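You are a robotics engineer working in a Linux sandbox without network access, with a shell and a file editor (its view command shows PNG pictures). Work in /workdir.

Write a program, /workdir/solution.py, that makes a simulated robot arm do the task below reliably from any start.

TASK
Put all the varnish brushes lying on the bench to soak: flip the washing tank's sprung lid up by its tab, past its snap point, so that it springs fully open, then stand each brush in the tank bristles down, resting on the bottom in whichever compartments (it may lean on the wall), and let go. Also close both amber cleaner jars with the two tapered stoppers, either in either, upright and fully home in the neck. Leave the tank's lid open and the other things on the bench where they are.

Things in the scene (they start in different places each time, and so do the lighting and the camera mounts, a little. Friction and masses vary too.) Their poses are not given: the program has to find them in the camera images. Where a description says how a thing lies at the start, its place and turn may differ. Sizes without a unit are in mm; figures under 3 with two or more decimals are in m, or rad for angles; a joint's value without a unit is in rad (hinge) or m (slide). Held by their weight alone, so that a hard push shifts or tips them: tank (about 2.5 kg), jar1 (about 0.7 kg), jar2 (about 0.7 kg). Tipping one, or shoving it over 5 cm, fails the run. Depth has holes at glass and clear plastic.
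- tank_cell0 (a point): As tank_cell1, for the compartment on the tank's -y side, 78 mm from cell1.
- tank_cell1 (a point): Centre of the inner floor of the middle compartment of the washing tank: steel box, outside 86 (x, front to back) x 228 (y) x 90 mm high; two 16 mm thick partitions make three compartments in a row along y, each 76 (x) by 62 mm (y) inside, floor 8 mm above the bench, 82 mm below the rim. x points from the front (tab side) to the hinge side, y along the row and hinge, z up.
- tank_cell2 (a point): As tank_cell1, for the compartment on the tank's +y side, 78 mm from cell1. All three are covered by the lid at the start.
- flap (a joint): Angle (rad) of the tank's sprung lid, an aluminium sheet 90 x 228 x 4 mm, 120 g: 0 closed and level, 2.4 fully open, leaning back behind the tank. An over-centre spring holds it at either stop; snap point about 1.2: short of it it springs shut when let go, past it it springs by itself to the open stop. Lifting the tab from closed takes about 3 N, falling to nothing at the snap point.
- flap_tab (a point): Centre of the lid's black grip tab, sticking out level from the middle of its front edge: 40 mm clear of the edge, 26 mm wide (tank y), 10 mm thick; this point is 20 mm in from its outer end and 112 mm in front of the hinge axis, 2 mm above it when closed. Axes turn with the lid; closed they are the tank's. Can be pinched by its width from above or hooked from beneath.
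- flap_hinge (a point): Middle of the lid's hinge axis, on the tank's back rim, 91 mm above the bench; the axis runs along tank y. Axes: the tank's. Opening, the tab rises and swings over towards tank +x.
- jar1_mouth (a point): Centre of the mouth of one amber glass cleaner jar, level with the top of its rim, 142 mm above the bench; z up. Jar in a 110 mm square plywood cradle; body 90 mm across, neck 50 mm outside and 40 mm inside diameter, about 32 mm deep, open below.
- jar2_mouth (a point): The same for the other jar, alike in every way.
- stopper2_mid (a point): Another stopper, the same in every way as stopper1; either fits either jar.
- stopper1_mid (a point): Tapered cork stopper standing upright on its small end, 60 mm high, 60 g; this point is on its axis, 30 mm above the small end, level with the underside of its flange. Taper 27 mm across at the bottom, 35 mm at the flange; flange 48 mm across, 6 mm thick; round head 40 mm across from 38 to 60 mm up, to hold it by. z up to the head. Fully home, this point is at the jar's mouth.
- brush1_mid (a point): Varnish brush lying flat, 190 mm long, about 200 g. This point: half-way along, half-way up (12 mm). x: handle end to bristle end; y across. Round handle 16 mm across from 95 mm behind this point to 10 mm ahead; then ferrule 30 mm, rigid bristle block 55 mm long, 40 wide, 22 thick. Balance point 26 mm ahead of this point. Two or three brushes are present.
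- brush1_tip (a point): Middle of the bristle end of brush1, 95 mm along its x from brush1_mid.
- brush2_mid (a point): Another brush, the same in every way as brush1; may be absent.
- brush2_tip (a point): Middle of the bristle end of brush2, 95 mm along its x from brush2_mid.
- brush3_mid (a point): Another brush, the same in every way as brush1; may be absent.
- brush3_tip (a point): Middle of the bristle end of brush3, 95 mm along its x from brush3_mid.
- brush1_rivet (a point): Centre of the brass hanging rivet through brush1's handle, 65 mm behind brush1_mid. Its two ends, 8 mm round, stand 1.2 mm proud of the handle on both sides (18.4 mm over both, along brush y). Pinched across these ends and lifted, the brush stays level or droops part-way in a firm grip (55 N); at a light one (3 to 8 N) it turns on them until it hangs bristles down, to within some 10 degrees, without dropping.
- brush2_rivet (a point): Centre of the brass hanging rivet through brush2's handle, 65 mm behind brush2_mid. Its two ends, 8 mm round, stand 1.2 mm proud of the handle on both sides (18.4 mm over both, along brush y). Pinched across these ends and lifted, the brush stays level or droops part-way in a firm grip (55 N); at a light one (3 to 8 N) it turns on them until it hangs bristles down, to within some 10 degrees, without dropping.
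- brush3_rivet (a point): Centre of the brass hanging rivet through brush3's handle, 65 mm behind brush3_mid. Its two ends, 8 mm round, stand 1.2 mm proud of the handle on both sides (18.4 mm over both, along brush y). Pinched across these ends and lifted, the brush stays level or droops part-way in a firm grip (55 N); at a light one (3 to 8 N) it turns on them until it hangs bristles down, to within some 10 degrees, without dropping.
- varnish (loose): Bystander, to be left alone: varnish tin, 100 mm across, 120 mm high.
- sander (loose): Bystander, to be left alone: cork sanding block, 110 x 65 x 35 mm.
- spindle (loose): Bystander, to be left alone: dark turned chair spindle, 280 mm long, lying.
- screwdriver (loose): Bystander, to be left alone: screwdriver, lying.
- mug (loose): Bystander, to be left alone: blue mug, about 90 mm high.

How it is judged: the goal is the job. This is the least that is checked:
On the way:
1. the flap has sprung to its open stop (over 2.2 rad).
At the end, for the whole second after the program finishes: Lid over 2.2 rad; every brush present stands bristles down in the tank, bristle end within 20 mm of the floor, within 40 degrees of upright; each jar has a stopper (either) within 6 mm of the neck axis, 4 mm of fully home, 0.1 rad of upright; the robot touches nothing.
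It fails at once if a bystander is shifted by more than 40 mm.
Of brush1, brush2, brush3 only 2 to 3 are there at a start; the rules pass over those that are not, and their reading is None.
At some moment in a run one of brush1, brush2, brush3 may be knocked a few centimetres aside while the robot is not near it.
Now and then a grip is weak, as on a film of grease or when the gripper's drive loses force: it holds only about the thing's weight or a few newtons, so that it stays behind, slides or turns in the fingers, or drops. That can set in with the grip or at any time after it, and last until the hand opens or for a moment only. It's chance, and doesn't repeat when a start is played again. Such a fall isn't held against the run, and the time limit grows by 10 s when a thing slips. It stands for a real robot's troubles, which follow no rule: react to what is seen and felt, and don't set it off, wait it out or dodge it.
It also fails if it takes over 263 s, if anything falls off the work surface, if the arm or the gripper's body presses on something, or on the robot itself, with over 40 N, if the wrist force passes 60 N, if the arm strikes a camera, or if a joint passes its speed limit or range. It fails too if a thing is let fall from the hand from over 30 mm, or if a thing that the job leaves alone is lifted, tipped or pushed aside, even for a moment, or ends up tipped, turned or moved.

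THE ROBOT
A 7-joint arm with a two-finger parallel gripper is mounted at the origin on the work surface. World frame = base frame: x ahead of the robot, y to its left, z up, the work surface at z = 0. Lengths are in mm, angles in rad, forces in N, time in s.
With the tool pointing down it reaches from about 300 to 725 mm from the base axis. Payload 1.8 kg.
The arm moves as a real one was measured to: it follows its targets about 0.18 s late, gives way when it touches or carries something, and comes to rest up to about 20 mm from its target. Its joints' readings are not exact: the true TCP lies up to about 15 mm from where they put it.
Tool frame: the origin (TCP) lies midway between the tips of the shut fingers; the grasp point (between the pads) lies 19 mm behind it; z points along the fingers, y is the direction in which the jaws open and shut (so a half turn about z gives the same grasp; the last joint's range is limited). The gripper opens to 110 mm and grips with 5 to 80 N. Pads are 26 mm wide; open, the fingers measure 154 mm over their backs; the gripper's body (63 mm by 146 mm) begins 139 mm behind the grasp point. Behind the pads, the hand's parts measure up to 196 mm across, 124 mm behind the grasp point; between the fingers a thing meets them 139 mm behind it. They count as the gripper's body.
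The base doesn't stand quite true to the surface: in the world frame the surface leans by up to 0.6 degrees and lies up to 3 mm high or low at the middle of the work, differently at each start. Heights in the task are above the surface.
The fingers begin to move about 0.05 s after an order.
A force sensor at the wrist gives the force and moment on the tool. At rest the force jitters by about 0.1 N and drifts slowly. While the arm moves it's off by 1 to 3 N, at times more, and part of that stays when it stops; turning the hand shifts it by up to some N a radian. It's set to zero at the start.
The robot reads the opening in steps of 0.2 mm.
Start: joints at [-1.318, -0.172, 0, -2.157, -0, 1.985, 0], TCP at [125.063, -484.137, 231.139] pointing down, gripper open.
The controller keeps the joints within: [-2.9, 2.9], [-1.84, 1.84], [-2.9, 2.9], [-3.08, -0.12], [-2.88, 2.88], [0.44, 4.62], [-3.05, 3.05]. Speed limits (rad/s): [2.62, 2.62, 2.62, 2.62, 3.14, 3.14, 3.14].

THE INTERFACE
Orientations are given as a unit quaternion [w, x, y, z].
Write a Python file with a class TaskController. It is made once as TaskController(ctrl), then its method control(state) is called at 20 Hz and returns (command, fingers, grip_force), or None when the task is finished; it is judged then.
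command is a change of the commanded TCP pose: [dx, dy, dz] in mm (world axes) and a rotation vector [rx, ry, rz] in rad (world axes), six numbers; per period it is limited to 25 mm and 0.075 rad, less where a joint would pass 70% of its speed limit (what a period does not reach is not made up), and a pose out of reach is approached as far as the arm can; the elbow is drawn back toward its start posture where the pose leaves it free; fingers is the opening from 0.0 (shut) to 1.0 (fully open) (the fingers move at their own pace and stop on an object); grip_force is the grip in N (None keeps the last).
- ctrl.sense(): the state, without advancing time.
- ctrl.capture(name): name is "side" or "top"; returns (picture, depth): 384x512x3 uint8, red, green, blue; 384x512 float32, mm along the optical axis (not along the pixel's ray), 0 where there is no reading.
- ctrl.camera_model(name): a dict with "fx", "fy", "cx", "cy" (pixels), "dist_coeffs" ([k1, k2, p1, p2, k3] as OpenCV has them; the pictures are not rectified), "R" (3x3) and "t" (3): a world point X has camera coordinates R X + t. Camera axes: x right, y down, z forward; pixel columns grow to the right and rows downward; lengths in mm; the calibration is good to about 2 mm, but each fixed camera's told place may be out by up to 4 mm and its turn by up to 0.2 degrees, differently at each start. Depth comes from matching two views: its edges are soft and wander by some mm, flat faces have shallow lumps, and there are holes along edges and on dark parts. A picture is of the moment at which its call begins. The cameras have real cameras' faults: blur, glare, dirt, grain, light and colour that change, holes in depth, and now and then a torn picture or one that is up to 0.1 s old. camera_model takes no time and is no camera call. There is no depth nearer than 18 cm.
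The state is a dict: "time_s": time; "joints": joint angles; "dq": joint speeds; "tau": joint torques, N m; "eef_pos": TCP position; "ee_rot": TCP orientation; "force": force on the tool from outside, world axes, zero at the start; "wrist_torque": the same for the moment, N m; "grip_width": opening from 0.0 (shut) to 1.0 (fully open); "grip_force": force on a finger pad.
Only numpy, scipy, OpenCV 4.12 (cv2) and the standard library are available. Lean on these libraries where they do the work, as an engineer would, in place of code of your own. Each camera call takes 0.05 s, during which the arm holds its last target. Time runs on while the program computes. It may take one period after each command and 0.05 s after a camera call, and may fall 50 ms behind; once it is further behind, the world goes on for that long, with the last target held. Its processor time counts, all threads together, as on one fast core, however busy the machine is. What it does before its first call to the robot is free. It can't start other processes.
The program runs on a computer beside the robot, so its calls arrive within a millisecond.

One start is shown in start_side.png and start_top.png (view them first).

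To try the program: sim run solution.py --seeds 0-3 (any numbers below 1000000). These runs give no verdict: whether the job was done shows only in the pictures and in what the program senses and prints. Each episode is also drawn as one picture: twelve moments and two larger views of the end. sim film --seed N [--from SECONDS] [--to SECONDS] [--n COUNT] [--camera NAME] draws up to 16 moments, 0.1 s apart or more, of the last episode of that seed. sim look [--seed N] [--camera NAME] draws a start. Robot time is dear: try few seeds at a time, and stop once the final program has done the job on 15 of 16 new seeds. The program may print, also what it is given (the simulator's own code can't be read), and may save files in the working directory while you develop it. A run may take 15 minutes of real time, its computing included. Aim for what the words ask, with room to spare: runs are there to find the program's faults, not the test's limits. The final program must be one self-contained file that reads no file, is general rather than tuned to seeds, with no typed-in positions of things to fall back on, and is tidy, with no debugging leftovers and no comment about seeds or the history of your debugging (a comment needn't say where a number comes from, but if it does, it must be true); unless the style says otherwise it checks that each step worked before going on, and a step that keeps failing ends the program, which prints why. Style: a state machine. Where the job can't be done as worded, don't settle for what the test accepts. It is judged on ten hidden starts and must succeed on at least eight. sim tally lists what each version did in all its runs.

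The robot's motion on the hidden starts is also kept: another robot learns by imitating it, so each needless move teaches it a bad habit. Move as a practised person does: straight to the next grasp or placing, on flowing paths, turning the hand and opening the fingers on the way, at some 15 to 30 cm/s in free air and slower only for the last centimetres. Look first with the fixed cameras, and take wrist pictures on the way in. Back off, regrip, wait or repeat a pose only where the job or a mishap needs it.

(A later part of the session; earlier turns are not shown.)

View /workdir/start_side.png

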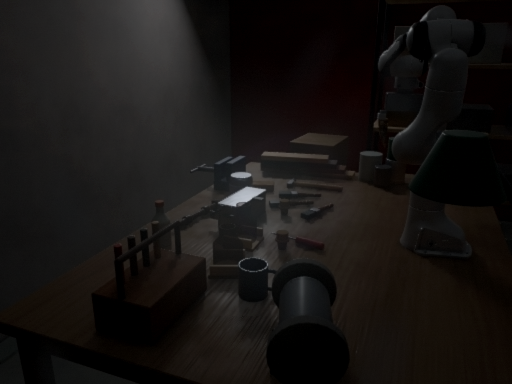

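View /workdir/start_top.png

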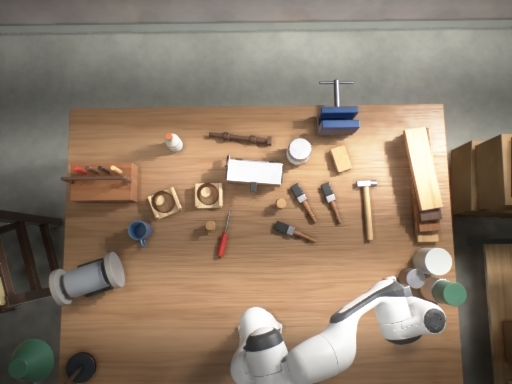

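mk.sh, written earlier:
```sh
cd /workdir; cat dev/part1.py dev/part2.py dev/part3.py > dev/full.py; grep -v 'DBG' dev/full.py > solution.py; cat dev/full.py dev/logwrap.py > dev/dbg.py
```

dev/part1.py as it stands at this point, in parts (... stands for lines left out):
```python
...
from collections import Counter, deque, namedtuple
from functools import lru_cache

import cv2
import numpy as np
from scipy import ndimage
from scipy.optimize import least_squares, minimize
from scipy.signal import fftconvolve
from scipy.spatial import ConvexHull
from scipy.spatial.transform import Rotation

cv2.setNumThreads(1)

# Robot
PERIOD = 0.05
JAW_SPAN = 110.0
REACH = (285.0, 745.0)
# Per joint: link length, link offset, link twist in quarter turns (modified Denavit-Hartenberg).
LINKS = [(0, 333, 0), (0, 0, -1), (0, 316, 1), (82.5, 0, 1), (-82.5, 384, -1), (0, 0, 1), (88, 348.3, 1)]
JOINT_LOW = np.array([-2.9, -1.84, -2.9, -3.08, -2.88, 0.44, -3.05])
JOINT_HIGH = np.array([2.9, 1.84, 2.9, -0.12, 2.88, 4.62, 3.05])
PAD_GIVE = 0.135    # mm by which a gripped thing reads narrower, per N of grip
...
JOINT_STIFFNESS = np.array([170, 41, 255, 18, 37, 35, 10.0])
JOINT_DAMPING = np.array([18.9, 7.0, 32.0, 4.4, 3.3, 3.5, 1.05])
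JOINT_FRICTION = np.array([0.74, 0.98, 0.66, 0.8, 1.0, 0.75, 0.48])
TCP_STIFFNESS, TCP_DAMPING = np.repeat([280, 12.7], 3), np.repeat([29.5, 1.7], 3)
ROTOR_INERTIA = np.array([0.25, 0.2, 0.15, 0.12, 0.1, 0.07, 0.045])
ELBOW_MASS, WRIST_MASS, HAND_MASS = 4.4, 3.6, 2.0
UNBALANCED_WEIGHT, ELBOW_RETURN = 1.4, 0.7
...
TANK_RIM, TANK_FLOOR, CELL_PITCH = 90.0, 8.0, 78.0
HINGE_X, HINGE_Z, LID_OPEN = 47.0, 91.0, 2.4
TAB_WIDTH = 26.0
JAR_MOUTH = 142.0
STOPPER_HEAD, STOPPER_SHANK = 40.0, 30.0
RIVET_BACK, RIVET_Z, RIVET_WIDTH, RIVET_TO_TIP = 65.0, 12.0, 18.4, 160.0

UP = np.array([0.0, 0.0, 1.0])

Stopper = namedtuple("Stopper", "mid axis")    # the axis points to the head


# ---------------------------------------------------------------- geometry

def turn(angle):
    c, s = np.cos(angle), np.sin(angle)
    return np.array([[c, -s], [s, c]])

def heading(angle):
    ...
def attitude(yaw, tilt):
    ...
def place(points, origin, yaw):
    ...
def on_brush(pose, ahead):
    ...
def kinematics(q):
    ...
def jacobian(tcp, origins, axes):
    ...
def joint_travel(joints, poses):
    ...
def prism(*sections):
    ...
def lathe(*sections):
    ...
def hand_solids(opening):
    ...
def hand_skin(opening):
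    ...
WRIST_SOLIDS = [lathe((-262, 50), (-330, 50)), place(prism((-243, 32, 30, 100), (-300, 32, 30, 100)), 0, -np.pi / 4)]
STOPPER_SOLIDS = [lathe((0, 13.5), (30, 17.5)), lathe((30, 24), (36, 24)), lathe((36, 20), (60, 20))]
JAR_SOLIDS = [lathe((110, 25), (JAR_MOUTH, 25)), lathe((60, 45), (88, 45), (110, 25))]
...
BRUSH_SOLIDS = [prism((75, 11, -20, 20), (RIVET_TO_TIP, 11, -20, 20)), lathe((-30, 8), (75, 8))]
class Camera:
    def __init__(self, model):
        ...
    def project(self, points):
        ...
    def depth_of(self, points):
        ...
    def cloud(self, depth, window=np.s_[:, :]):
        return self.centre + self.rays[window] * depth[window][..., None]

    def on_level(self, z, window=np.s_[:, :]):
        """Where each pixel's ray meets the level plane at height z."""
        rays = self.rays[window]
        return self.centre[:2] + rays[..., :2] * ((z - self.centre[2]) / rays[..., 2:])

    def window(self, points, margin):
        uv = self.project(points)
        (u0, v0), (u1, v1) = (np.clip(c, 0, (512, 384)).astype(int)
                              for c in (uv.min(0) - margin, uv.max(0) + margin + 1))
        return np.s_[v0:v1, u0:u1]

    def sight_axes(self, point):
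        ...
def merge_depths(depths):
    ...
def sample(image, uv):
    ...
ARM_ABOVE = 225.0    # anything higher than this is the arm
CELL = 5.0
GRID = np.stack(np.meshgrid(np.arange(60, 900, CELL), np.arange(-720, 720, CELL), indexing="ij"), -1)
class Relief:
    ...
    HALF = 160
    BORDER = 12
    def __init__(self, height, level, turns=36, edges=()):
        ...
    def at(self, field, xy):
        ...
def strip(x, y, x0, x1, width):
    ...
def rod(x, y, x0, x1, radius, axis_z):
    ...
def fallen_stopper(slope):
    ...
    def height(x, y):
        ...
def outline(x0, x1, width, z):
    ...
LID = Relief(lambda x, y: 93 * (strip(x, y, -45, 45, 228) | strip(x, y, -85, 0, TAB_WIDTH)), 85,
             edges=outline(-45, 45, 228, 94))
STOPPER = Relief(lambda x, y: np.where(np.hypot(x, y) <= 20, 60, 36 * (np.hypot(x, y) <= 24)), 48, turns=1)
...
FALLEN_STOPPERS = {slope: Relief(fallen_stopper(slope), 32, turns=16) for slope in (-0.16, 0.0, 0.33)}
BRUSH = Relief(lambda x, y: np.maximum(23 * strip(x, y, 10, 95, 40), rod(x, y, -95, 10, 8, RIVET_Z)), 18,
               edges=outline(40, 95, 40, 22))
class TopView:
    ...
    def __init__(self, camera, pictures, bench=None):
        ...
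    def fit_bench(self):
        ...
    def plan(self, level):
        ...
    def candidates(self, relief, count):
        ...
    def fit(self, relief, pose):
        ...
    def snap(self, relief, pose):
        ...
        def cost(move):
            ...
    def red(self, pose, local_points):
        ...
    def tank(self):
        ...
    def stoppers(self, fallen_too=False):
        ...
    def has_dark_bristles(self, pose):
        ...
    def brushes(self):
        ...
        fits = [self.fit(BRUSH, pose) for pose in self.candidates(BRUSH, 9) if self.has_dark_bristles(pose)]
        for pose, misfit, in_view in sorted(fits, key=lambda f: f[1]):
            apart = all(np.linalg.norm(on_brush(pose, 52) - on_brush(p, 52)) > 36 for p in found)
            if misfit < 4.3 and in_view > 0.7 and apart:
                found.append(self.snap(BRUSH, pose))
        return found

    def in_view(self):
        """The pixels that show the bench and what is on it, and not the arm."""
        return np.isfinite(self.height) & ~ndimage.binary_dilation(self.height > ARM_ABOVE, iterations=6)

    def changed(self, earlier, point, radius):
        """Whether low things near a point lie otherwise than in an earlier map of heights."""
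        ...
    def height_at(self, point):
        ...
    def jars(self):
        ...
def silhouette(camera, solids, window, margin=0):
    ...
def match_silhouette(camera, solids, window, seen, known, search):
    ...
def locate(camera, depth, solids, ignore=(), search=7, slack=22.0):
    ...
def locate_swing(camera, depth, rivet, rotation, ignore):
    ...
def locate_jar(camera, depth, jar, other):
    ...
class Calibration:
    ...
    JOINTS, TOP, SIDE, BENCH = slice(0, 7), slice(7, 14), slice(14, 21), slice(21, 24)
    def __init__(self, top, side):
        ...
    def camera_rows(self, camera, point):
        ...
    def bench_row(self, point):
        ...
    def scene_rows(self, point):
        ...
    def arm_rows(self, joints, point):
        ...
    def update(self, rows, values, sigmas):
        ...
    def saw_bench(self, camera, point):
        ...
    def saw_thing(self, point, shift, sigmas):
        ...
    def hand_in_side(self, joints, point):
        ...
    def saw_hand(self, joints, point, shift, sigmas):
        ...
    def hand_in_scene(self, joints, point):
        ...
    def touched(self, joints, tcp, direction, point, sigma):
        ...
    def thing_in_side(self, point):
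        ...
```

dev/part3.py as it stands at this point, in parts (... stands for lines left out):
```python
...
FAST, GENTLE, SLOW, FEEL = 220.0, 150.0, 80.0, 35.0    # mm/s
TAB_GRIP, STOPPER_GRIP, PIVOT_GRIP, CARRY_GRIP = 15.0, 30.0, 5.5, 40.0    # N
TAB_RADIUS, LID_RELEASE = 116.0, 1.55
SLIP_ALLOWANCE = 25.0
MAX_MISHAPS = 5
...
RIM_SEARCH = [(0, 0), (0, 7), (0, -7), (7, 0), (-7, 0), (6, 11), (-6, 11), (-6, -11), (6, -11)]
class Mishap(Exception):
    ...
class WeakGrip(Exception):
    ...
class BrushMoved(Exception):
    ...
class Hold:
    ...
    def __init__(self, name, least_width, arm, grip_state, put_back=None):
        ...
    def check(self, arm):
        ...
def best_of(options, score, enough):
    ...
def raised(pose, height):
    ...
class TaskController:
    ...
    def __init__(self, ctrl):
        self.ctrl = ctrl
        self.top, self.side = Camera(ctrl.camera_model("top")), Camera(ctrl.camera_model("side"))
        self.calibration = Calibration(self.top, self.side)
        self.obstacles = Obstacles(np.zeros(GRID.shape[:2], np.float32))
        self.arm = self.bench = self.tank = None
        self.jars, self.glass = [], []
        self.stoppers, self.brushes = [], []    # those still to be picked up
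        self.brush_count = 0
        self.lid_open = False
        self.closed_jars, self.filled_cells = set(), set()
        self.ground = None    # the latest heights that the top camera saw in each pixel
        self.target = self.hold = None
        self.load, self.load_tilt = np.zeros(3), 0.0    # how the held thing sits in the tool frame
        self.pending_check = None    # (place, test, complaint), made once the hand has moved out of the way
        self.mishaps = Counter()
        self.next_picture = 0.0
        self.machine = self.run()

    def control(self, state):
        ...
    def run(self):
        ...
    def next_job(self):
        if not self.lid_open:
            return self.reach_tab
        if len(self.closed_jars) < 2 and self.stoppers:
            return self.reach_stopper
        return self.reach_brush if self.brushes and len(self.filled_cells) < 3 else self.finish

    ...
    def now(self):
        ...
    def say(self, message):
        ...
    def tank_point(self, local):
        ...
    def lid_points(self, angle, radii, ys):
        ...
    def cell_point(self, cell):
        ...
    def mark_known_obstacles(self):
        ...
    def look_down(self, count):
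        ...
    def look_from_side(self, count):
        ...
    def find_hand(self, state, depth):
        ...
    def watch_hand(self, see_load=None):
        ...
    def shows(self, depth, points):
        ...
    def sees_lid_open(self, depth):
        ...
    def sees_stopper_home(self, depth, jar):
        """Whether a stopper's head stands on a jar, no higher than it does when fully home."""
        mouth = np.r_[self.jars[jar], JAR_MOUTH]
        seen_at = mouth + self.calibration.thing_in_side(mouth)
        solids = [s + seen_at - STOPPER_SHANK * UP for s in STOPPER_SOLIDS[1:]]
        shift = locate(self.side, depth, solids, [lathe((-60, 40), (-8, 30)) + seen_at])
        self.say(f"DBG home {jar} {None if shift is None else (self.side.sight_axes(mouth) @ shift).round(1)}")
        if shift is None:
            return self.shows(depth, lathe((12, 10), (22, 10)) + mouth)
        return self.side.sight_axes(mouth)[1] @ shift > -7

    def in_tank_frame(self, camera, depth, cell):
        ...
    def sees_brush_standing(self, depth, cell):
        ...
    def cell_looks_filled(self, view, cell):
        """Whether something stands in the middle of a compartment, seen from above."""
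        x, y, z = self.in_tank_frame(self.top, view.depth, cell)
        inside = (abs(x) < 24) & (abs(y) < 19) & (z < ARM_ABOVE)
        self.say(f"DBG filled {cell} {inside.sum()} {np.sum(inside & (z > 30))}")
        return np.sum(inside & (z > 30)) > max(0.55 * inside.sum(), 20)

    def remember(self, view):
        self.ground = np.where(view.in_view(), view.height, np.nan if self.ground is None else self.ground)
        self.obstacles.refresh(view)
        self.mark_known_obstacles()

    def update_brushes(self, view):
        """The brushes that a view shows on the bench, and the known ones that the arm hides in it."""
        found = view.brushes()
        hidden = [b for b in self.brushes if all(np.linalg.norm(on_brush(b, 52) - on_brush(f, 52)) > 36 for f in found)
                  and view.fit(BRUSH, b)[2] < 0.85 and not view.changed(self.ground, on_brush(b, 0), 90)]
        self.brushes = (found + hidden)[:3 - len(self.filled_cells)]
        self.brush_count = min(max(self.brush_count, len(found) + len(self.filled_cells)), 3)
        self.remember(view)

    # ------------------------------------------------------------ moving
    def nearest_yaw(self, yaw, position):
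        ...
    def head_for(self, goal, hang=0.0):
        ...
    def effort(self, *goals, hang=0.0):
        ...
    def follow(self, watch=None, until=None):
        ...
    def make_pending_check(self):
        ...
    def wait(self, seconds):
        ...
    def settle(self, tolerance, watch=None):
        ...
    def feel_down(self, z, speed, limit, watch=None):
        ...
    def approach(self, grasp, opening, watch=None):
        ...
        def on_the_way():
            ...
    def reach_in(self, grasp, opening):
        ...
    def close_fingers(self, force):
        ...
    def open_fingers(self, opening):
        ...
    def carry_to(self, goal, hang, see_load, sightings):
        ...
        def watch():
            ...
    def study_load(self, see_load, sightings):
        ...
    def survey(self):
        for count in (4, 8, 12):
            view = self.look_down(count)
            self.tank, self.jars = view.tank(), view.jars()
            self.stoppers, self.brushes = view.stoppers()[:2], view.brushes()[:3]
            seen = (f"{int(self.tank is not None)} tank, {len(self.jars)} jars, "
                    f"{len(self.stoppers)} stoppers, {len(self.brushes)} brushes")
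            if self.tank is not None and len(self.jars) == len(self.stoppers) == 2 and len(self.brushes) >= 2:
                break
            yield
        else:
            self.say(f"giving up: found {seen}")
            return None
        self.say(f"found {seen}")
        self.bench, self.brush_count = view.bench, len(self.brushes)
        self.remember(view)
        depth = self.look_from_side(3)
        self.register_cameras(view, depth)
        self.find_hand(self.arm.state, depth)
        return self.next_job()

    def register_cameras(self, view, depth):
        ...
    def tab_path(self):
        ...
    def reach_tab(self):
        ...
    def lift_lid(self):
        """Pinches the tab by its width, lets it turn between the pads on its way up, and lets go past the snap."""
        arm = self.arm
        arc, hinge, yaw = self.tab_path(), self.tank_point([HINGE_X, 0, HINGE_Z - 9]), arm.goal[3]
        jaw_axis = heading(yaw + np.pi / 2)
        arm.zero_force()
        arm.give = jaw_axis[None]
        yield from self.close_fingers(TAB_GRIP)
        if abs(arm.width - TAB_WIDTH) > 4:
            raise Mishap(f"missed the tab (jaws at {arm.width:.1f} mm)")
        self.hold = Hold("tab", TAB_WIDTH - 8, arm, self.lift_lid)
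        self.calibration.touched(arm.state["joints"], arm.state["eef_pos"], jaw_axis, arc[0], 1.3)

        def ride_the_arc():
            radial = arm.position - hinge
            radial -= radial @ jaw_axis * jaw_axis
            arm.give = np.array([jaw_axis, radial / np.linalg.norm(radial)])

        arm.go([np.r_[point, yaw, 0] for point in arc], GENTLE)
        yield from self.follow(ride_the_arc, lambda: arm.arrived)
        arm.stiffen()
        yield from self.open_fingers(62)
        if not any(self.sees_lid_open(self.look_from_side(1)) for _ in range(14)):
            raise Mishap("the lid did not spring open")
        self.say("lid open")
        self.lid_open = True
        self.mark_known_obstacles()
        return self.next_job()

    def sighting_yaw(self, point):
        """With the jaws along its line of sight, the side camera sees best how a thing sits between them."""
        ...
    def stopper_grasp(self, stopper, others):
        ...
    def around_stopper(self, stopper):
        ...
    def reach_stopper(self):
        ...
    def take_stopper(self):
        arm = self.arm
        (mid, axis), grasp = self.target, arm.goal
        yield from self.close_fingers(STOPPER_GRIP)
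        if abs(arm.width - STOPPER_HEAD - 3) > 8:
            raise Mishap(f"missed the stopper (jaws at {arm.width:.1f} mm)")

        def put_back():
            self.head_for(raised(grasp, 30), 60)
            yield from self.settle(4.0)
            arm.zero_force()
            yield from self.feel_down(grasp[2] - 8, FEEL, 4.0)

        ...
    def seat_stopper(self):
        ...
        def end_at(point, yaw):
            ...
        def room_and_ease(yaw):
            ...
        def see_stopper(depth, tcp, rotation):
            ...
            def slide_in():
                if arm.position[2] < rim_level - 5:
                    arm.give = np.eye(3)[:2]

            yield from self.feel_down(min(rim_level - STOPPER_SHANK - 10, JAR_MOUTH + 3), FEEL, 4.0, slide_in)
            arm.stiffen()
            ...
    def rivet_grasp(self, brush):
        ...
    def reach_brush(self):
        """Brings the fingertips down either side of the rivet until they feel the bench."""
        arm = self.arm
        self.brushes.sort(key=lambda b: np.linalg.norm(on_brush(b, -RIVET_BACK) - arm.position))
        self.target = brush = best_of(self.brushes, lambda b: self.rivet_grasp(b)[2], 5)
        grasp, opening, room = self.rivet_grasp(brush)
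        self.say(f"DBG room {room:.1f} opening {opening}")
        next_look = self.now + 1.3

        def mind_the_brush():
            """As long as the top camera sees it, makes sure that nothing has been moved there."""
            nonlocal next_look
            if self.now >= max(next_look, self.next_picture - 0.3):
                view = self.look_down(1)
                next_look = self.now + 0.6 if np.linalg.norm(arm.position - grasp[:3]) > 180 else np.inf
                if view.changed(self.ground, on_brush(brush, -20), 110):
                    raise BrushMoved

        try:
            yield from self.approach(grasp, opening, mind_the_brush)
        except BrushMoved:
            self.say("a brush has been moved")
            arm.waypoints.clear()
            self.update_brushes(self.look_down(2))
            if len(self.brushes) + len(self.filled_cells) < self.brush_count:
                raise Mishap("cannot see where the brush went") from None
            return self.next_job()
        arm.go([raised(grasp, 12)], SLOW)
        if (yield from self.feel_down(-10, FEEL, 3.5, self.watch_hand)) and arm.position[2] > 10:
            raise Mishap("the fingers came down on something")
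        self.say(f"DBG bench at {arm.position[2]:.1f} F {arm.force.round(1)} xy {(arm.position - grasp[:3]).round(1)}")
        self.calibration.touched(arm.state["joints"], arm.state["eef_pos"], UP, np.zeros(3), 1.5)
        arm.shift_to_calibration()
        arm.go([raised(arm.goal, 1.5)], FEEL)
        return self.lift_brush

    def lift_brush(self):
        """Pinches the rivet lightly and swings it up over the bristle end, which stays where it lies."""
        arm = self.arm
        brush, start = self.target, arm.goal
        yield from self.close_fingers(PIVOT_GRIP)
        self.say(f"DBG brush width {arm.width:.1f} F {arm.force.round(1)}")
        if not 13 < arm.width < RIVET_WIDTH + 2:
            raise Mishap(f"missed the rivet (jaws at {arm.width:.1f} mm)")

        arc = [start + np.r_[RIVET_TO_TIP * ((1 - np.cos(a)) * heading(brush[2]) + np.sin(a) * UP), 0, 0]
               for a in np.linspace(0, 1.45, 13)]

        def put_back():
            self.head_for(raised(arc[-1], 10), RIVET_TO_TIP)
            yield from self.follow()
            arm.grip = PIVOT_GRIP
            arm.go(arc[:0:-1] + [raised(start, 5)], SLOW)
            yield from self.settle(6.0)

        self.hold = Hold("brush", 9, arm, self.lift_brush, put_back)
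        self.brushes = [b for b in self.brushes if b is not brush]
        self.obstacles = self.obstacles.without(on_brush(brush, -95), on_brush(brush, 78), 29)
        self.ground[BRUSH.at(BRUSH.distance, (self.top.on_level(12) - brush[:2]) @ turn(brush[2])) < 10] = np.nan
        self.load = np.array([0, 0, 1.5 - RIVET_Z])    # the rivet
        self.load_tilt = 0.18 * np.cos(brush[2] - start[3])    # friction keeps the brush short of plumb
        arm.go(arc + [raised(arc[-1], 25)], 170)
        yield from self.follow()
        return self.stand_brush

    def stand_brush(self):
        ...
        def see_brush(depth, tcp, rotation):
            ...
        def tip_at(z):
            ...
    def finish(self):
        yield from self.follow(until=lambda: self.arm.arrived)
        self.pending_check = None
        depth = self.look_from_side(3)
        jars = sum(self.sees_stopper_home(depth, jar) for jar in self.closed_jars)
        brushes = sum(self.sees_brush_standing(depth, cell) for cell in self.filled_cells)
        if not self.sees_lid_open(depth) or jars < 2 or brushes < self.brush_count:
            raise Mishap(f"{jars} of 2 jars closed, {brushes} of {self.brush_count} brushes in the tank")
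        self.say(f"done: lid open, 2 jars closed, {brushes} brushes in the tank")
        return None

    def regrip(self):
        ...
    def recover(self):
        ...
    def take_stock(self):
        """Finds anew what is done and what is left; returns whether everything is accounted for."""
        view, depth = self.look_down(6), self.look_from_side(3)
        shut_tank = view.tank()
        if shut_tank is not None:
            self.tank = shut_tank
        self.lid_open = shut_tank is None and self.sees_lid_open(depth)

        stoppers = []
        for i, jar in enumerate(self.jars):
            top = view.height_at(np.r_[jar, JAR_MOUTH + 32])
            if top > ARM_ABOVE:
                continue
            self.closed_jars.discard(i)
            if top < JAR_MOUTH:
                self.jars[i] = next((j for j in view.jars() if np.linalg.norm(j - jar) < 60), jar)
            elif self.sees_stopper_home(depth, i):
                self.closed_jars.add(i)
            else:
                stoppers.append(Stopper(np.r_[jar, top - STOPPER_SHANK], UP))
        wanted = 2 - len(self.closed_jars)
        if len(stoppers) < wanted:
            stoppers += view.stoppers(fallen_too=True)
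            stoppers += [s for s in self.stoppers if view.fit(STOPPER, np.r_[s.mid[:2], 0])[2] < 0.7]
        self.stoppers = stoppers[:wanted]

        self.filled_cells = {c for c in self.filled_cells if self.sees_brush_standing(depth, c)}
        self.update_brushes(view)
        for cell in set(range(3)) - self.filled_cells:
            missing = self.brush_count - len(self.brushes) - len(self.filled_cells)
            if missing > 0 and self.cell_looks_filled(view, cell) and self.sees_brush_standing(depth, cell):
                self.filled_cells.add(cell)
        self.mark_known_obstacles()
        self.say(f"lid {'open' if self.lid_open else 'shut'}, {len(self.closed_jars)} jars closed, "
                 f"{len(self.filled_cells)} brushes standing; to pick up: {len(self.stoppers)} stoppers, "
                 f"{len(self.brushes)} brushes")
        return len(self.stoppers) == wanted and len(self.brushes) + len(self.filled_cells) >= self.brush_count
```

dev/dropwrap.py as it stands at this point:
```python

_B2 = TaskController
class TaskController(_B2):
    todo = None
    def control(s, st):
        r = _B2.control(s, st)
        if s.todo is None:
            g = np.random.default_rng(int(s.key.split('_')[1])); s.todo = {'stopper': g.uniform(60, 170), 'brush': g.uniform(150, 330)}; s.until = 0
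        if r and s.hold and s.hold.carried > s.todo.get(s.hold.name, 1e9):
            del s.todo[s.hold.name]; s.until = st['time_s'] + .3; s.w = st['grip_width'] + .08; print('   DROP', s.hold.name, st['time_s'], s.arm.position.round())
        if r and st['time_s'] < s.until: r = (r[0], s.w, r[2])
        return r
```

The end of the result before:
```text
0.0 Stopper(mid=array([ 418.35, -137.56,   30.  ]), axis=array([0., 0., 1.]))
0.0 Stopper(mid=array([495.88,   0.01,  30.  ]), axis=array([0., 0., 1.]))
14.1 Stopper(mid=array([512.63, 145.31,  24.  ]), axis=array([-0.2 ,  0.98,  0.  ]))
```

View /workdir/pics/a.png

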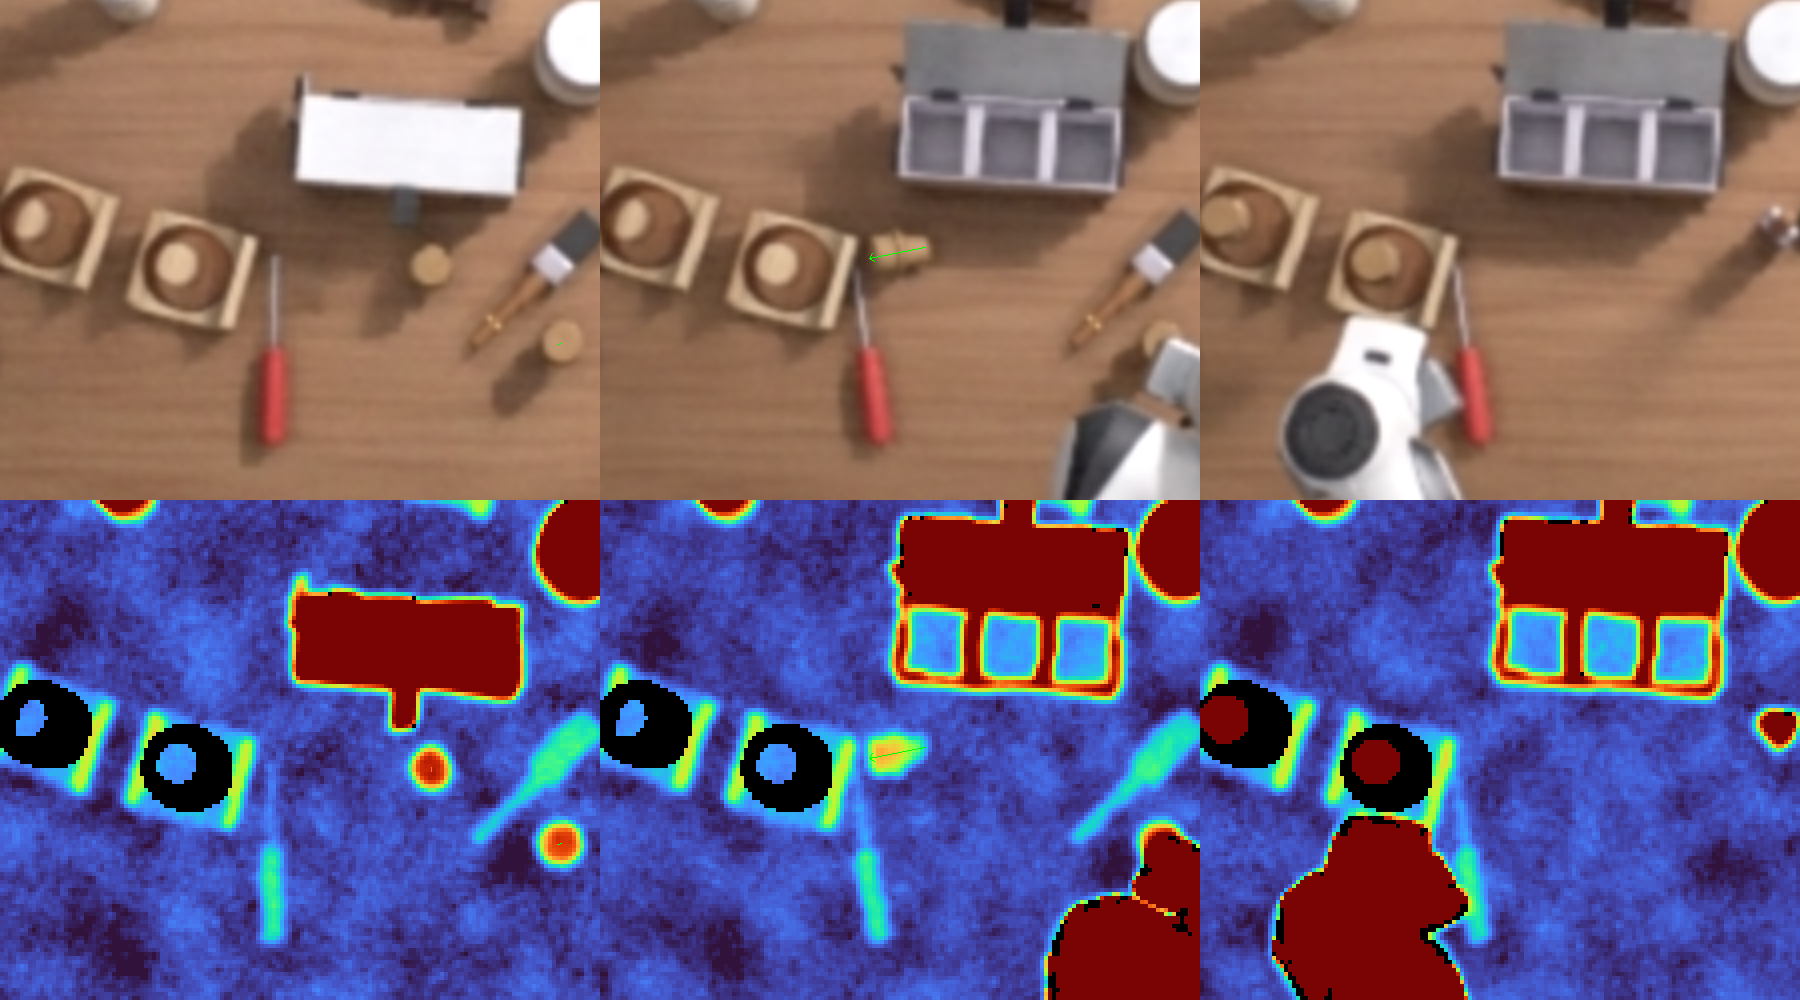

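```bash
cd /workdir; cat > dev/ed.py <<'E'
def sub(s,a,b,n=1):
    assert s.count(a)>=1,a
    return s.replace(a,b)
def between(s,a,b,new):
    i=s.index(a);j=s.index(b,i);return s[:i]+new+s[j:]
E
python3 - <<'E'
import sys;sys.path.insert(0,'dev')
from ed import *
s=open('dev/part1.py').read()
s=sub(s,'''    # the axis points to the head
''','''    # the axis points to the head
Rivet = namedtuple("Rivet", "point yaw dip")    # of a brush: which way, and how steeply down, its bristles point
''')
s=sub(s,'''    def in_view(self):''','''    def footprint(self, relief, pose):
        """The pixels that a thing takes up, with a border."""
        local = (self.camera.on_level(relief.level) - pose[:2]) @ turn(pose[2])
        return relief.at(relief.distance, local) < 9

    def stray_brush(self, unexplained):
        """The rivet of a brush that stands, leans or lies askew, from the largest patch of pixels not accounted for.

        The yaw is None if the brush stands upright.
        """
        labels, count = ndimage.label(ndimage.binary_closing(unexplained & self.in_view(), iterations=2))
        if count == 0:
            return None
        patch = (labels == np.bincount(labels.ravel())[1:].argmax() + 1) & unexplained & self.in_view()
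        if patch.sum() < 25:
            return None
        xy, z = self.camera.cloud(self.depth)[patch][:, :2], (self.z - self.bench)[patch]
        centre = xy.mean(0)
        direction = np.linalg.svd(xy - centre, full_matrices=False)[2][0]
        along = (xy - centre) @ direction
        if z.max() > 150 and np.ptp(along) < 75:
            return Rivet(np.r_[xy[z > z.max() - 35].mean(0), RIVET_TO_TIP], None, np.pi / 2)
        if np.ptp(along) < 70:
            return None
        red = self.colour[..., 0][patch]
        if red[along > along.max() - 35].mean() > red[along < along.min() + 35].mean():
            direction, along = -direction, -along
        # The ridge of the patch is the brush's upper side.
        steps = along // 10
        ridge = np.array([np.flatnonzero(steps == s)[z[steps == s].argmax()] for s in np.unique(steps)[1:-1]])
        slope, level = theilslopes(z[ridge], along[ridge], method="joint")[:2]
        dip = -np.arctan(slope)
        at = along.min() + 2 + 30 * np.cos(dip)
        point = np.r_[centre + at * direction, max(level + slope * at - 8, RIVET_Z)]
        return Rivet(point, np.arctan2(direction[1], direction[0]), dip)

    def in_view(self):''')
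s=sub(s,"from scipy.spatial.transform import Rotation\n","from scipy.spatial.transform import Rotation\nfrom scipy.stats import theilslopes\n")
open('dev/part1.py','w').write(s)

s=open('dev/part3.py').read()
s=sub(s,"        self.brush_count = 0\n","        self.stray = None    # the Rivet of a dropped brush that does not lie flat\n        self.brush_count = 0\n")
s=sub(s,"        self.ground = None ","        self.fixtures = None    # the heights in each pixel at the start, less the stoppers and brushes\n        self.ground = None ")
s=sub(s,'''        return self.reach_brush if self.brushes and len(self.filled_cells) < 3 else self.finish
''','''        if len(self.filled_cells) < 3 and (self.stray or self.brushes):
            return self.reach_stray if self.stray else self.reach_brush
        return self.finish
''')
s=sub(s,'''        self.remember(view)
        depth = self.look_from_side(3)''','''        self.remember(view)
        self.fixtures = np.where(self.known_things(view), 0, view.height)
        depth = self.look_from_side(3)''')
s=sub(s,'''    def remember(self, view):''','''    def known_things(self, view):
        """The pixels of a view that show the stoppers and the brushes still on the bench."""
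        things = [view.footprint(BRUSH, brush) for brush in self.brushes]
        things += [np.linalg.norm(self.top.on_level(s.mid[2]) - s.mid[:2], axis=-1) < 42 for s in self.stoppers]
        return np.any(things + [np.zeros(view.height.shape, bool)], 0)

    def find_stray(self, view):
        """Looks for a dropped brush among all that has risen since the start and is nothing else."""
        points = self.top.cloud(view.depth)
        x, y, _ = place(points.reshape(-1, 3) - np.r_[self.tank[:2], 0], 0, -self.tank[2]).T.reshape(3, *view.z.shape)
        known = (self.known_things(view) & (view.height < 65)) | ((x > 40) & (x < 165) & (abs(y) < 135))    # the lid
        for cell in self.filled_cells:
            known |= (abs(x) < 75) & (abs(y - (cell - 1) * CELL_PITCH) < 60) & (view.height > TANK_RIM)
        for jar in self.jars:
            known |= np.linalg.norm(points[..., :2] - jar, axis=-1) < 50
        reachable = abs(np.linalg.norm(points[..., :2], axis=-1) - np.mean(REACH)) < np.ptp(REACH) / 2 + 60
        risen = ndimage.binary_opening(view.height - self.fixtures > 10, np.ones((2, 2)))
        return view.stray_brush(risen & reachable & ~known)

    def remember(self, view):''')
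s=sub(s,"@ shift > -7","@ shift > -3.5")
s=sub(s,'''                    arm.give = np.eye(3)[:2]
''','''                    arm.give = np.eye(3)[:2]
                    if abs(tilt) > 0.1:    # taken lying, it may sit askew: the neck can turn it in a light grip
                        arm.grip = 8.0
''')
s=sub(s,"self.target = brush = best_of","brush = best_of")
s=between(s,"        arm.go([raised(arm.goal, 1.5)], FEEL)","        yield from self.close_fingers(PIVOT",'''        arm.go([raised(arm.goal, 1.5)], FEEL)
        self.brushes = [b for b in self.brushes if b is not brush]
        self.ground[self.top.footprint(BRUSH, brush)] = np.nan
        self.target = Rivet(on_brush(brush, -RIVET_BACK), brush[2], 0.0)
        return self.lift_brush

    def reach_stray(self):
        """Like reach_brush, for a dropped brush whose rivet may be off the bench."""
        (point, yaw, dip), self.stray = self.stray, None
        yaw = self.last_grip_yaw if yaw is None else yaw
        self.target = Rivet(point, yaw, dip)
        yield from self.reach_in(np.r_[point - 11 * UP, self.nearest_yaw(yaw, point), 0], 46)
        return self.lift_brush

    def lift_brush(self):
        """Pinches the rivet lightly and swings it up over the bristle end, which stays where it lies."""
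        arm = self.arm
        (rivet, yaw, dip), start = self.target, arm.goal
''')
s=between(s,"        arc = [start + np.r_[RIVET","        def put_back",'''        tip = rivet + RIVET_TO_TIP * (np.cos(dip) * heading(yaw) - np.sin(dip) * UP)
        arc = [start + np.r_[tip - rivet - RIVET_TO_TIP * (np.cos(a) * heading(yaw) - np.sin(a) * UP), 0, 0]
               for a in np.linspace(dip, max(dip, 1.45), 13)]

''')
s=between(s,'''        self.brushes = [b for b in self.brushes if b is not brush]
        self.obstacles = self.obstacles.without(on_brush''',"        arm.go(arc + [raised",'''        lay_there = self.obstacles.without(rivet - 30 * np.cos(dip) * heading(yaw), tip, 27)
        self.obstacles = lay_there if dip == 0 or dip > 1.4 else self.obstacles
        self.load = np.array([0, 0, 1.5 - RIVET_Z])    # the rivet
        self.load_tilt = 0.13 * np.cos(yaw - start[3]) * (dip < 1.4)    # friction keeps the brush short of plumb
''')
s=sub(s,"view.footprint(BRUSH, brush)","self.top.footprint(BRUSH, brush)")
s=sub(s,'''        self.pending_check = None
        if self.hold and''','''        self.pending_check, self.last_grip_yaw = None, arm.references[-1][3]
        if self.hold and''')
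s=sub(s,"        self.brush_count = 0\n","        self.brush_count, self.last_grip_yaw = 0, 0.0\n")
s=sub(s,'''        self.mark_known_obstacles()
        self.say(f"lid {''','''        self.mark_known_obstacles()
        missing = self.brush_count - len(self.brushes) - len(self.filled_cells)
        self.stray = self.find_stray(view) if missing > 0 else None
        brushes = len(self.brushes) + (self.stray is not None)
        self.say(f"DBG stray {self.stray}")
        self.say(f"lid {''')
s=sub(s,'''f"{len(self.brushes)} brushes")
        return len(self.stoppers) == wanted and len(self.brushes) + len''','''f"{brushes} brushes")
        return len(self.stoppers) == wanted and brushes + len''')
open('dev/part3.py','w').write(s)
s=open('dev/part1.py').read()
s=between(s,"    def footprint(","    def stray_brush","")
s=sub(s,"    def window(self, points, margin):",'''    def footprint(self, relief, pose):
        """The pixels that a thing on the bench takes up, with a border."""
        return relief.at(relief.distance, (self.on_level(relief.level) - pose[:2]) @ turn(pose[2])) < 9

    def window(self, points, margin):''')
open('dev/part1.py','w').write(s)
s=open('dev/dropwrap.py').read()
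s=s.replace("s.todo = {'stopper': g.uniform(60, 170), 'brush': g.uniform(150, 330)}","s.todo = {'stopper': g.uniform(60, 170), 'brush': g.uniform(150, 330)}; s.todo = {'brush': s.todo['brush']} if s.key == '21_6047' else {'brush': g.uniform(260, 400), 'stopper': g.uniform(170, 300), 'tab': 80}")
open('dev/dropwrap.py','w').write(s)
E
sh dev/mk.sh; time sim run dev/drop.py --seeds 6-9 | grep -v 'DBG \(home\|handle\|swing\|bench\|room\|brush width\|filled\)\|surprise'
```

```text
seed 6: ran (62.88 s, 1.13 s of it while the program computed)
  peaks (forces smoothed over 0.04 s; joint_speed as a share of its limit): {'wrist_N': 14.23, 'joint_speed': 0.39}
  printed:
    key 21_6047
      0.00 s  found 1 tank, 2 jars, 2 stoppers, 3 brushes
      7.15 s  lid open
     11.60 s  DBG stopper [-1.8 -0.8 -2.7] load [ 0.6  0.  40.9] v 220
     12.05 s  DBG stopper [ 0.5 -0.  -0.2] load [ 0.3  0.  40.9] v 206
     13.85 s  DBG depth 28.6 pos [  0.3  -2.5 -28.6] F [-2.7 -2.3 11.2]
     14.00 s  stopper seated
     20.10 s  DBG stopper [-2.6 -0.9 -4.8] load [ 1.7  0.  40.8] v 220
     20.55 s  DBG stopper [-1.  -0.6 -4.1] load [ 1.7  0.  40.7] v 203
     22.40 s  DBG depth 29.1 pos [ -0.3  -0.4 -29.1] F [-2.2 -2.   6.4]
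     22.55 s  stopper seated
       DROP brush 28.075 [ 541. -157.  188.]
     28.27 s  the brush slid in the fingers
     28.52 s  stand_brush: lost hold of the brush
     31.18 s  DBG stray None
     31.18 s  lid open, 2 jars closed, 0 brushes standing; to pick up: 0 stoppers, 3 brushes
     39.94 s  DBG brush tip 10.5 F [-0.7 -0.5  8.3] tilt 0.01
     40.09 s  brush standing
     49.42 s  DBG brush tip 10.9 F [-0.9 -1.6  4.4] tilt 0.10
     49.58 s  brush standing
     60.12 s  DBG brush tip 9.2 F [-1.  -1.1  5. ] tilt -0.03
     60.27 s  brush standing
     61.35 s  done: lid open, 2 jars closed, 3 brushes in the tank
seed 7: ran (171.5 s, 6.35 s of it while the program computed)
  peaks (forces smoothed over 0.04 s; joint_speed as a share of its limit): {'wrist_N': 24.22, 'joint_speed': 0.39}
  printed:
    key 203_5973
      0.06 s  found 1 tank, 2 jars, 2 stoppers, 2 brushes
       DROP tab 6.6417 [599. 128. 159.]
      7.09 s  lift_lid: lost hold of the tab
     10.14 s  DBG stray None
     10.14 s  lid shut, 0 jars closed, 0 brushes standing; to pick up: 2 stoppers, 2 brushes
     16.28 s  lid open
     20.43 s  DBG stopper [-2.3 -1.4 -5.7] load [ 1.3  0.  40.3] v 220
       DROP stopper 20.7833 [520. 304. 208.]
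     20.88 s  DBG stopper [0.7 2.4 0.8] load [ 0.8  0.  41.1] v 204
     20.98 s  the stopper slid in the fingers
     21.23 s  seat_stopper: lost hold of the stopper
     24.33 s  DBG stray None
     24.33 s  lid open, 0 jars closed, 0 brushes standing; to pick up: 2 stoppers, 2 brushes
     28.95 s  DBG stopper [-1.6 -0.9 -2.7] load [ 1.2  0.  41.2] v 220
     29.40 s  DBG stopper [-0.3 -0.1 -3.4] load [ 1.1  0.  41.3] v 197
     31.20 s  DBG depth 28.1 pos [  0.   -2.4 -28.1] F [-0.2 -0.9  4. ]
     31.35 s  stopper seated
     35.05 s  take_stopper: missed the stopper (jaws at 0.5 mm)
     37.50 s  DBG stray None
     37.50 s  lid open, 1 jars closed, 0 brushes standing; to pick up: 0 stoppers, 2 brushes
     39.30 s  DBG stray None
     39.30 s  lid open, 1 jars closed, 0 brushes standing; to pick up: 0 stoppers, 2 brushes
     43.61 s  DBG stray None
     43.61 s  lid open, 1 jars closed, 0 brushes standing; to pick up: 0 stoppers, 2 brushes
       DROP brush 50.3167 [627.  -0. 264.]
     50.52 s  the brush slid in the fingers
     50.77 s  stand_brush: lost hold of the brush
     53.87 s  DBG stray None
     53.87 s  lid open, 1 jars closed, 1 brushes standing; to pick up: 0 stoppers, 1 brushes
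     55.85 s  DBG stray None
     55.85 s  lid open, 1 jars closed, 1 brushes standing; to pick up: 0 stoppers, 1 brushes
     60.15 s  DBG stray None
     60.15 s  lid open, 1 jars closed, 1 brushes standing; to pick up: 0 stoppers, 1 brushes
     70.58 s  stand_brush: ran into something
     79.33 s  DBG stray None
     79.33 s  lid open, 1 jars closed, 1 brushes standing; to pick up: 0 stoppers, 1 brushes
     80.73 s  DBG stray None
     80.73 s  lid open, 1 jars closed, 1 brushes standing; to pick up: 0 stoppers, 1 brushes
     84.89 s  DBG stray None
     84.89 s  lid open, 1 jars closed, 1 brushes standing; to pick up: 0 stoppers, 1 brushes
     95.36 s  stand_brush: ran into something
    104.11 s  DBG stray None
    104.11 s  lid open, 1 jars closed, 1 brushes standing; to pick up: 0 stoppers, 1 brushes
    105.52 s  DBG stray None
    105.52 s  lid open, 1 jars closed, 1 brushes standing; to pick up: 0 stoppers, 1 brushes
    109.66 s  DBG stray None
    109.66 s  lid open, 1 jars closed, 1 brushes standing; to pick up: 0 stoppers, 1 brushes
    120.24 s  stand_brush: ran into something
    129.04 s  DBG stray None
    129.04 s  lid open, 1 jars closed, 1 brushes standing; to pick up: 0 stoppers, 1 brushes
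    130.48 s  DBG stray None
    130.48 s  lid open, 1 jars closed, 1 brushes standing; to pick up: 0 stoppers, 1 brushes
    134.64 s  DBG stray None
    134.64 s  lid open, 1 jars closed, 1 brushes standing; to pick up: 0 stoppers, 1 brushes
    145.17 s  stand_brush: ran into something
    153.92 s  DBG stray None
    153.92 s  lid open, 1 jars closed, 1 brushes standing; to pick up: 0 stoppers, 1 brushes
    155.36 s  DBG stray None
    155.36 s  lid open, 1 jars closed, 1 brushes standing; to pick up: 0 stoppers, 1 brushes
    159.56 s  DBG stray None
    159.56 s  lid open, 1 jars closed, 1 brushes standing; to pick up: 0 stoppers, 1 brushes
    170.05 s  stand_brush: ran into something
    170.05 s  giving up: stand_brush keeps failing
seed 8: ran (87.92 s, 3.47 s of it while the program computed)
  peaks (forces smoothed over 0.04 s; joint_speed as a share of its limit): {'wrist_N': 11.42, 'joint_speed': 0.42}
  printed:
    key 79_5975
      0.05 s  found 1 tank, 2 jars, 2 stoppers, 2 brushes
       DROP tab 6.55 [612. 114. 159.]
      7.00 s  lift_lid: lost hold of the tab
     10.05 s  DBG stray None
     10.05 s  lid shut, 0 jars closed, 0 brushes standing; to pick up: 2 stoppers, 2 brushes
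     16.12 s  lid open
       DROP stopper 19.925 [512. 209. 155.]
     19.98 s  DBG stopper [-3.4 -2.2 -0.3] load [ 2.   0.  40.6] v 220
     20.12 s  the stopper slid in the fingers
     20.38 s  seat_stopper: lost hold of the stopper
     23.38 s  DBG stray None
     23.38 s  lid open, 0 jars closed, 0 brushes standing; to pick up: 1 stoppers, 1 brushes
     26.05 s  DBG stray None
     26.05 s  lid open, 0 jars closed, 0 brushes standing; to pick up: 1 stoppers, 2 brushes
     30.25 s  DBG stray None
     30.25 s  lid open, 0 jars closed, 0 brushes standing; to pick up: 1 stoppers, 2 brushes
     36.48 s  DBG stopper [-2.6 -1.5 -2. ] load [ 2.2  0.  40.6] v 220
     36.98 s  DBG stopper [-1.3  0.9 -1.6] load [ 2.3  0.  41. ] v 178
     38.73 s  DBG depth 28.0 pos [  0.1  -3.  -28. ] F [-1.8 -1.7  6.3]
     38.88 s  stopper seated
       DROP brush 45.675 [464. -80. 202.]
     45.83 s  the brush slid in the fingers
     46.12 s  stand_brush: lost hold of the brush
     49.52 s  DBG stray None
     49.52 s  lid open, 1 jars closed, 0 brushes standing; to pick up: 0 stoppers, 2 brushes
     51.33 s  DBG stray None
     51.33 s  lid open, 1 jars closed, 0 brushes standing; to pick up: 0 stoppers, 2 brushes
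     55.48 s  DBG stray None
     55.48 s  lid open, 1 jars closed, 0 brushes standing; to pick up: 0 stoppers, 2 brushes
     64.18 s  DBG brush tip 10.6 F [-0.9 -0.2  6.9] tilt 0.04
     64.33 s  brush standing
     75.22 s  DBG brush tip 10.7 F [-0.3 -1.9  4.8] tilt -0.03
     75.38 s  brush standing
     76.53 s  finish: 1 of 2 jars closed, 2 of 2 brushes in the tank
     79.97 s  DBG stray None
     79.97 s  lid open, 1 jars closed, 2 brushes standing; to pick up: 0 stoppers, 0 brushes
     81.76 s  DBG stray None
     81.76 s  lid open, 1 jars closed, 2 brushes standing; to pick up: 0 stoppers, 0 brushes
     85.81 s  DBG stray None
     85.81 s  lid open, 1 jars closed, 2 brushes standing; to pick up: 0 stoppers, 0 brushes
     85.81 s  giving up: what is left to do cannot be found lying where it can be taken
seed 9: ran (184.16 s, 4.01 s of it while the program computed)
  peaks (forces smoothed over 0.04 s; joint_speed as a share of its limit): {'wrist_N': 10.42, 'joint_speed': 0.45}
  printed:
    key 349_6060
      0.00 s  found 1 tank, 2 jars, 2 stoppers, 3 brushes
       DROP tab 6.7333 [634.  85. 158.]
      7.18 s  lift_lid: lost hold of the tab
     10.33 s  DBG stray None
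     10.33 s  lid shut, 0 jars closed, 0 brushes standing; to pick up: 2 stoppers, 3 brushes
     16.49 s  lid open
     20.29 s  DBG stopper [-2.8 -2.6  1.2] load [ 1.6  0.  39.9] v 220
     20.74 s  DBG stopper [-1.   0.3 -0. ] load [ 1.5  0.  40.2] v 212
       DROP stopper 20.9417 [417. 303. 207.]
     21.39 s  seat_stopper: lost hold of the stopper
     23.94 s  DBG stray None
     23.94 s  lid open, 1 jars closed, 0 brushes standing; to pick up: 1 stoppers, 3 brushes
     28.40 s  DBG stopper [-0.7 -3.9 -1.6] load [ 1.4  0.  39. ] v 220
     28.85 s  DBG stopper [ 0.5 -0.5 -1.5] load [ 1.2  0.  39.3] v 210
     30.70 s  DBG depth 27.4 pos [  0.4  -2.1 -27.4] F [-2.2 -1.   7.4]
     30.85 s  stopper seated
       DROP brush 37.9083 [602.  40. 261.]
     38.06 s  the brush slid in the fingers
     38.36 s  stand_brush: lost hold of the brush
     41.31 s  DBG stray Rivet(point=array([586.24366652, 251.66434536,  22.29063551]), yaw=np.float64(-1.6044387147688657), dip=np.float64(-0.1312004837946225))
     41.31 s  lid open, 2 jars closed, 0 brushes standing; to pick up: 0 stoppers, 3 brushes
     49.62 s  DBG brush tip 50.3 F [-0.2  0.4  5. ] tilt 0.38
     49.77 s  brush standing
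     51.04 s  reach_brush: the brush is not standing
     54.24 s  DBG stray Rivet(point=array([607.81055714, 419.35770271,  15.2723355 ]), yaw=np.float64(-1.2498931762951373), dip=np.float64(-0.13400695391051579))
     54.24 s  lid open, 2 jars closed, 0 brushes standing; to pick up: 0 stoppers, 3 brushes
     58.14 s  reach_stray: the fingers came down on something
     61.49 s  DBG stray Rivet(point=array([608.6794946 , 414.0805046 ,  16.59802565]), yaw=np.float64(-1.244192728616552), dip=np.float64(-0.13882596860421959))
     61.49 s  lid open, 2 jars closed, 0 brushes standing; to pick up: 0 stoppers, 3 brushes
     69.24 s  DBG brush tip 87.6 F [-1.7  4.2 11.4] tilt 0.03
     69.24 s  the brush caught on the way in
     71.44 s  DBG brush tip 87.8 F [-0.6  1.3  6.5] tilt 0.05
     71.44 s  the brush caught on the way in
     73.69 s  DBG brush tip 88.5 F [-1.8  3.5 10.5] tilt -0.05
     73.69 s  the brush caught on the way in
     74.94 s  stand_brush: the brush will not go into the tank
     82.84 s  DBG stray Rivet(point=array([602.99381477, 419.10937837,  15.90168643]), yaw=np.float64(-1.257305189920592), dip=np.float64(-0.15351125019269446))
     82.84 s  lid open, 2 jars closed, 0 brushes standing; to pick up: 0 stoppers, 3 brushes
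     90.74 s  DBG brush tip 89.2 F [-2.4  3.5 16.1] tilt 0.00
     90.74 s  the brush caught on the way in
     92.89 s  DBG brush tip 90.2 F [-0.3  2.  10. ] tilt -0.05
     92.89 s  the brush caught on the way in
     95.14 s  DBG brush tip 90.2 F [-1.   1.3  3.8] tilt -0.05
     95.14 s  the brush caught on the way in
     96.39 s  stand_brush: the brush will not go into the tank
    104.34 s  DBG stray Rivet(point=array([598.39174681, 424.50814245,  16.86503328]), yaw=np.float64(-1.2746755815636601), dip=np.float64(-0.1395206964340554))
    104.34 s  lid open, 2 jars closed, 0 brushes standing; to pick up: 0 stoppers, 3 brushes
    112.54 s  DBG brush tip 80.6 F [-0.8  1.6  7. ] tilt 0.26
    112.54 s  the brush caught on the way in
    114.74 s  DBG brush tip 80.8 F [-1.2  0.4  7.5] tilt 0.23
    114.74 s  the brush caught on the way in
    117.04 s  DBG brush tip 80.8 F [-1.6  0.8  8.3] tilt 0.21
    117.04 s  the brush caught on the way in
    118.29 s  stand_brush: the brush will not go into the tank
    126.29 s  DBG stray Rivet(point=array([598.45563641, 427.91801025,  18.03035943]), yaw=np.float64(-1.3200821187182685), dip=np.float64(-0.13550332351584177))
    126.29 s  lid open, 2 jars closed, 0 brushes standing; to pick up: 0 stoppers, 3 brushes
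    134.24 s  DBG brush tip 88.6 F [-1.2  3.8  6.1] tilt 0.13
    134.24 s  the brush caught on the way in
    136.39 s  DBG brush tip 89.4 F [-0.7  4.1 14. ] tilt 0.07
    136.39 s  the brush caught on the way in
    138.64 s  DBG brush tip 89.7 F [-1.2  2.   6.9] tilt 0.05
    138.64 s  the brush caught on the way in
    139.89 s  stand_brush: the brush will not go into the tank
    147.79 s  DBG stray None
    147.79 s  lid open, 2 jars closed, 0 brushes standing; to pick up: 0 stoppers, 3 brushes
    159.68 s  DBG brush tip 9.8 F [-2.2 -1.7 10.3] tilt -0.18
    159.83 s  brush standing
    170.45 s  DBG brush tip 9.4 F [-1.3 -1.8  4.5] tilt -0.12
    170.60 s  brush standing
    181.23 s  DBG brush tip 10.5 F [-1.8  0.6 13.6] tilt -0.16
    181.38 s  brush standing
    182.50 s  done: lid open, 2 jars closed, 3 brushes in the tank
seed 6 drawn, picture: /workdir/pics/film_28_6.png
seed 7 drawn, picture: /workdir/pics/film_28_7.png
seed 8 drawn, picture: /workdir/pics/film_28_8.png
seed 9 drawn, picture: /workdir/pics/film_28_9.png
4 run

real	12m27.620s
user	0m0.029s
sys	0m0.016s
```

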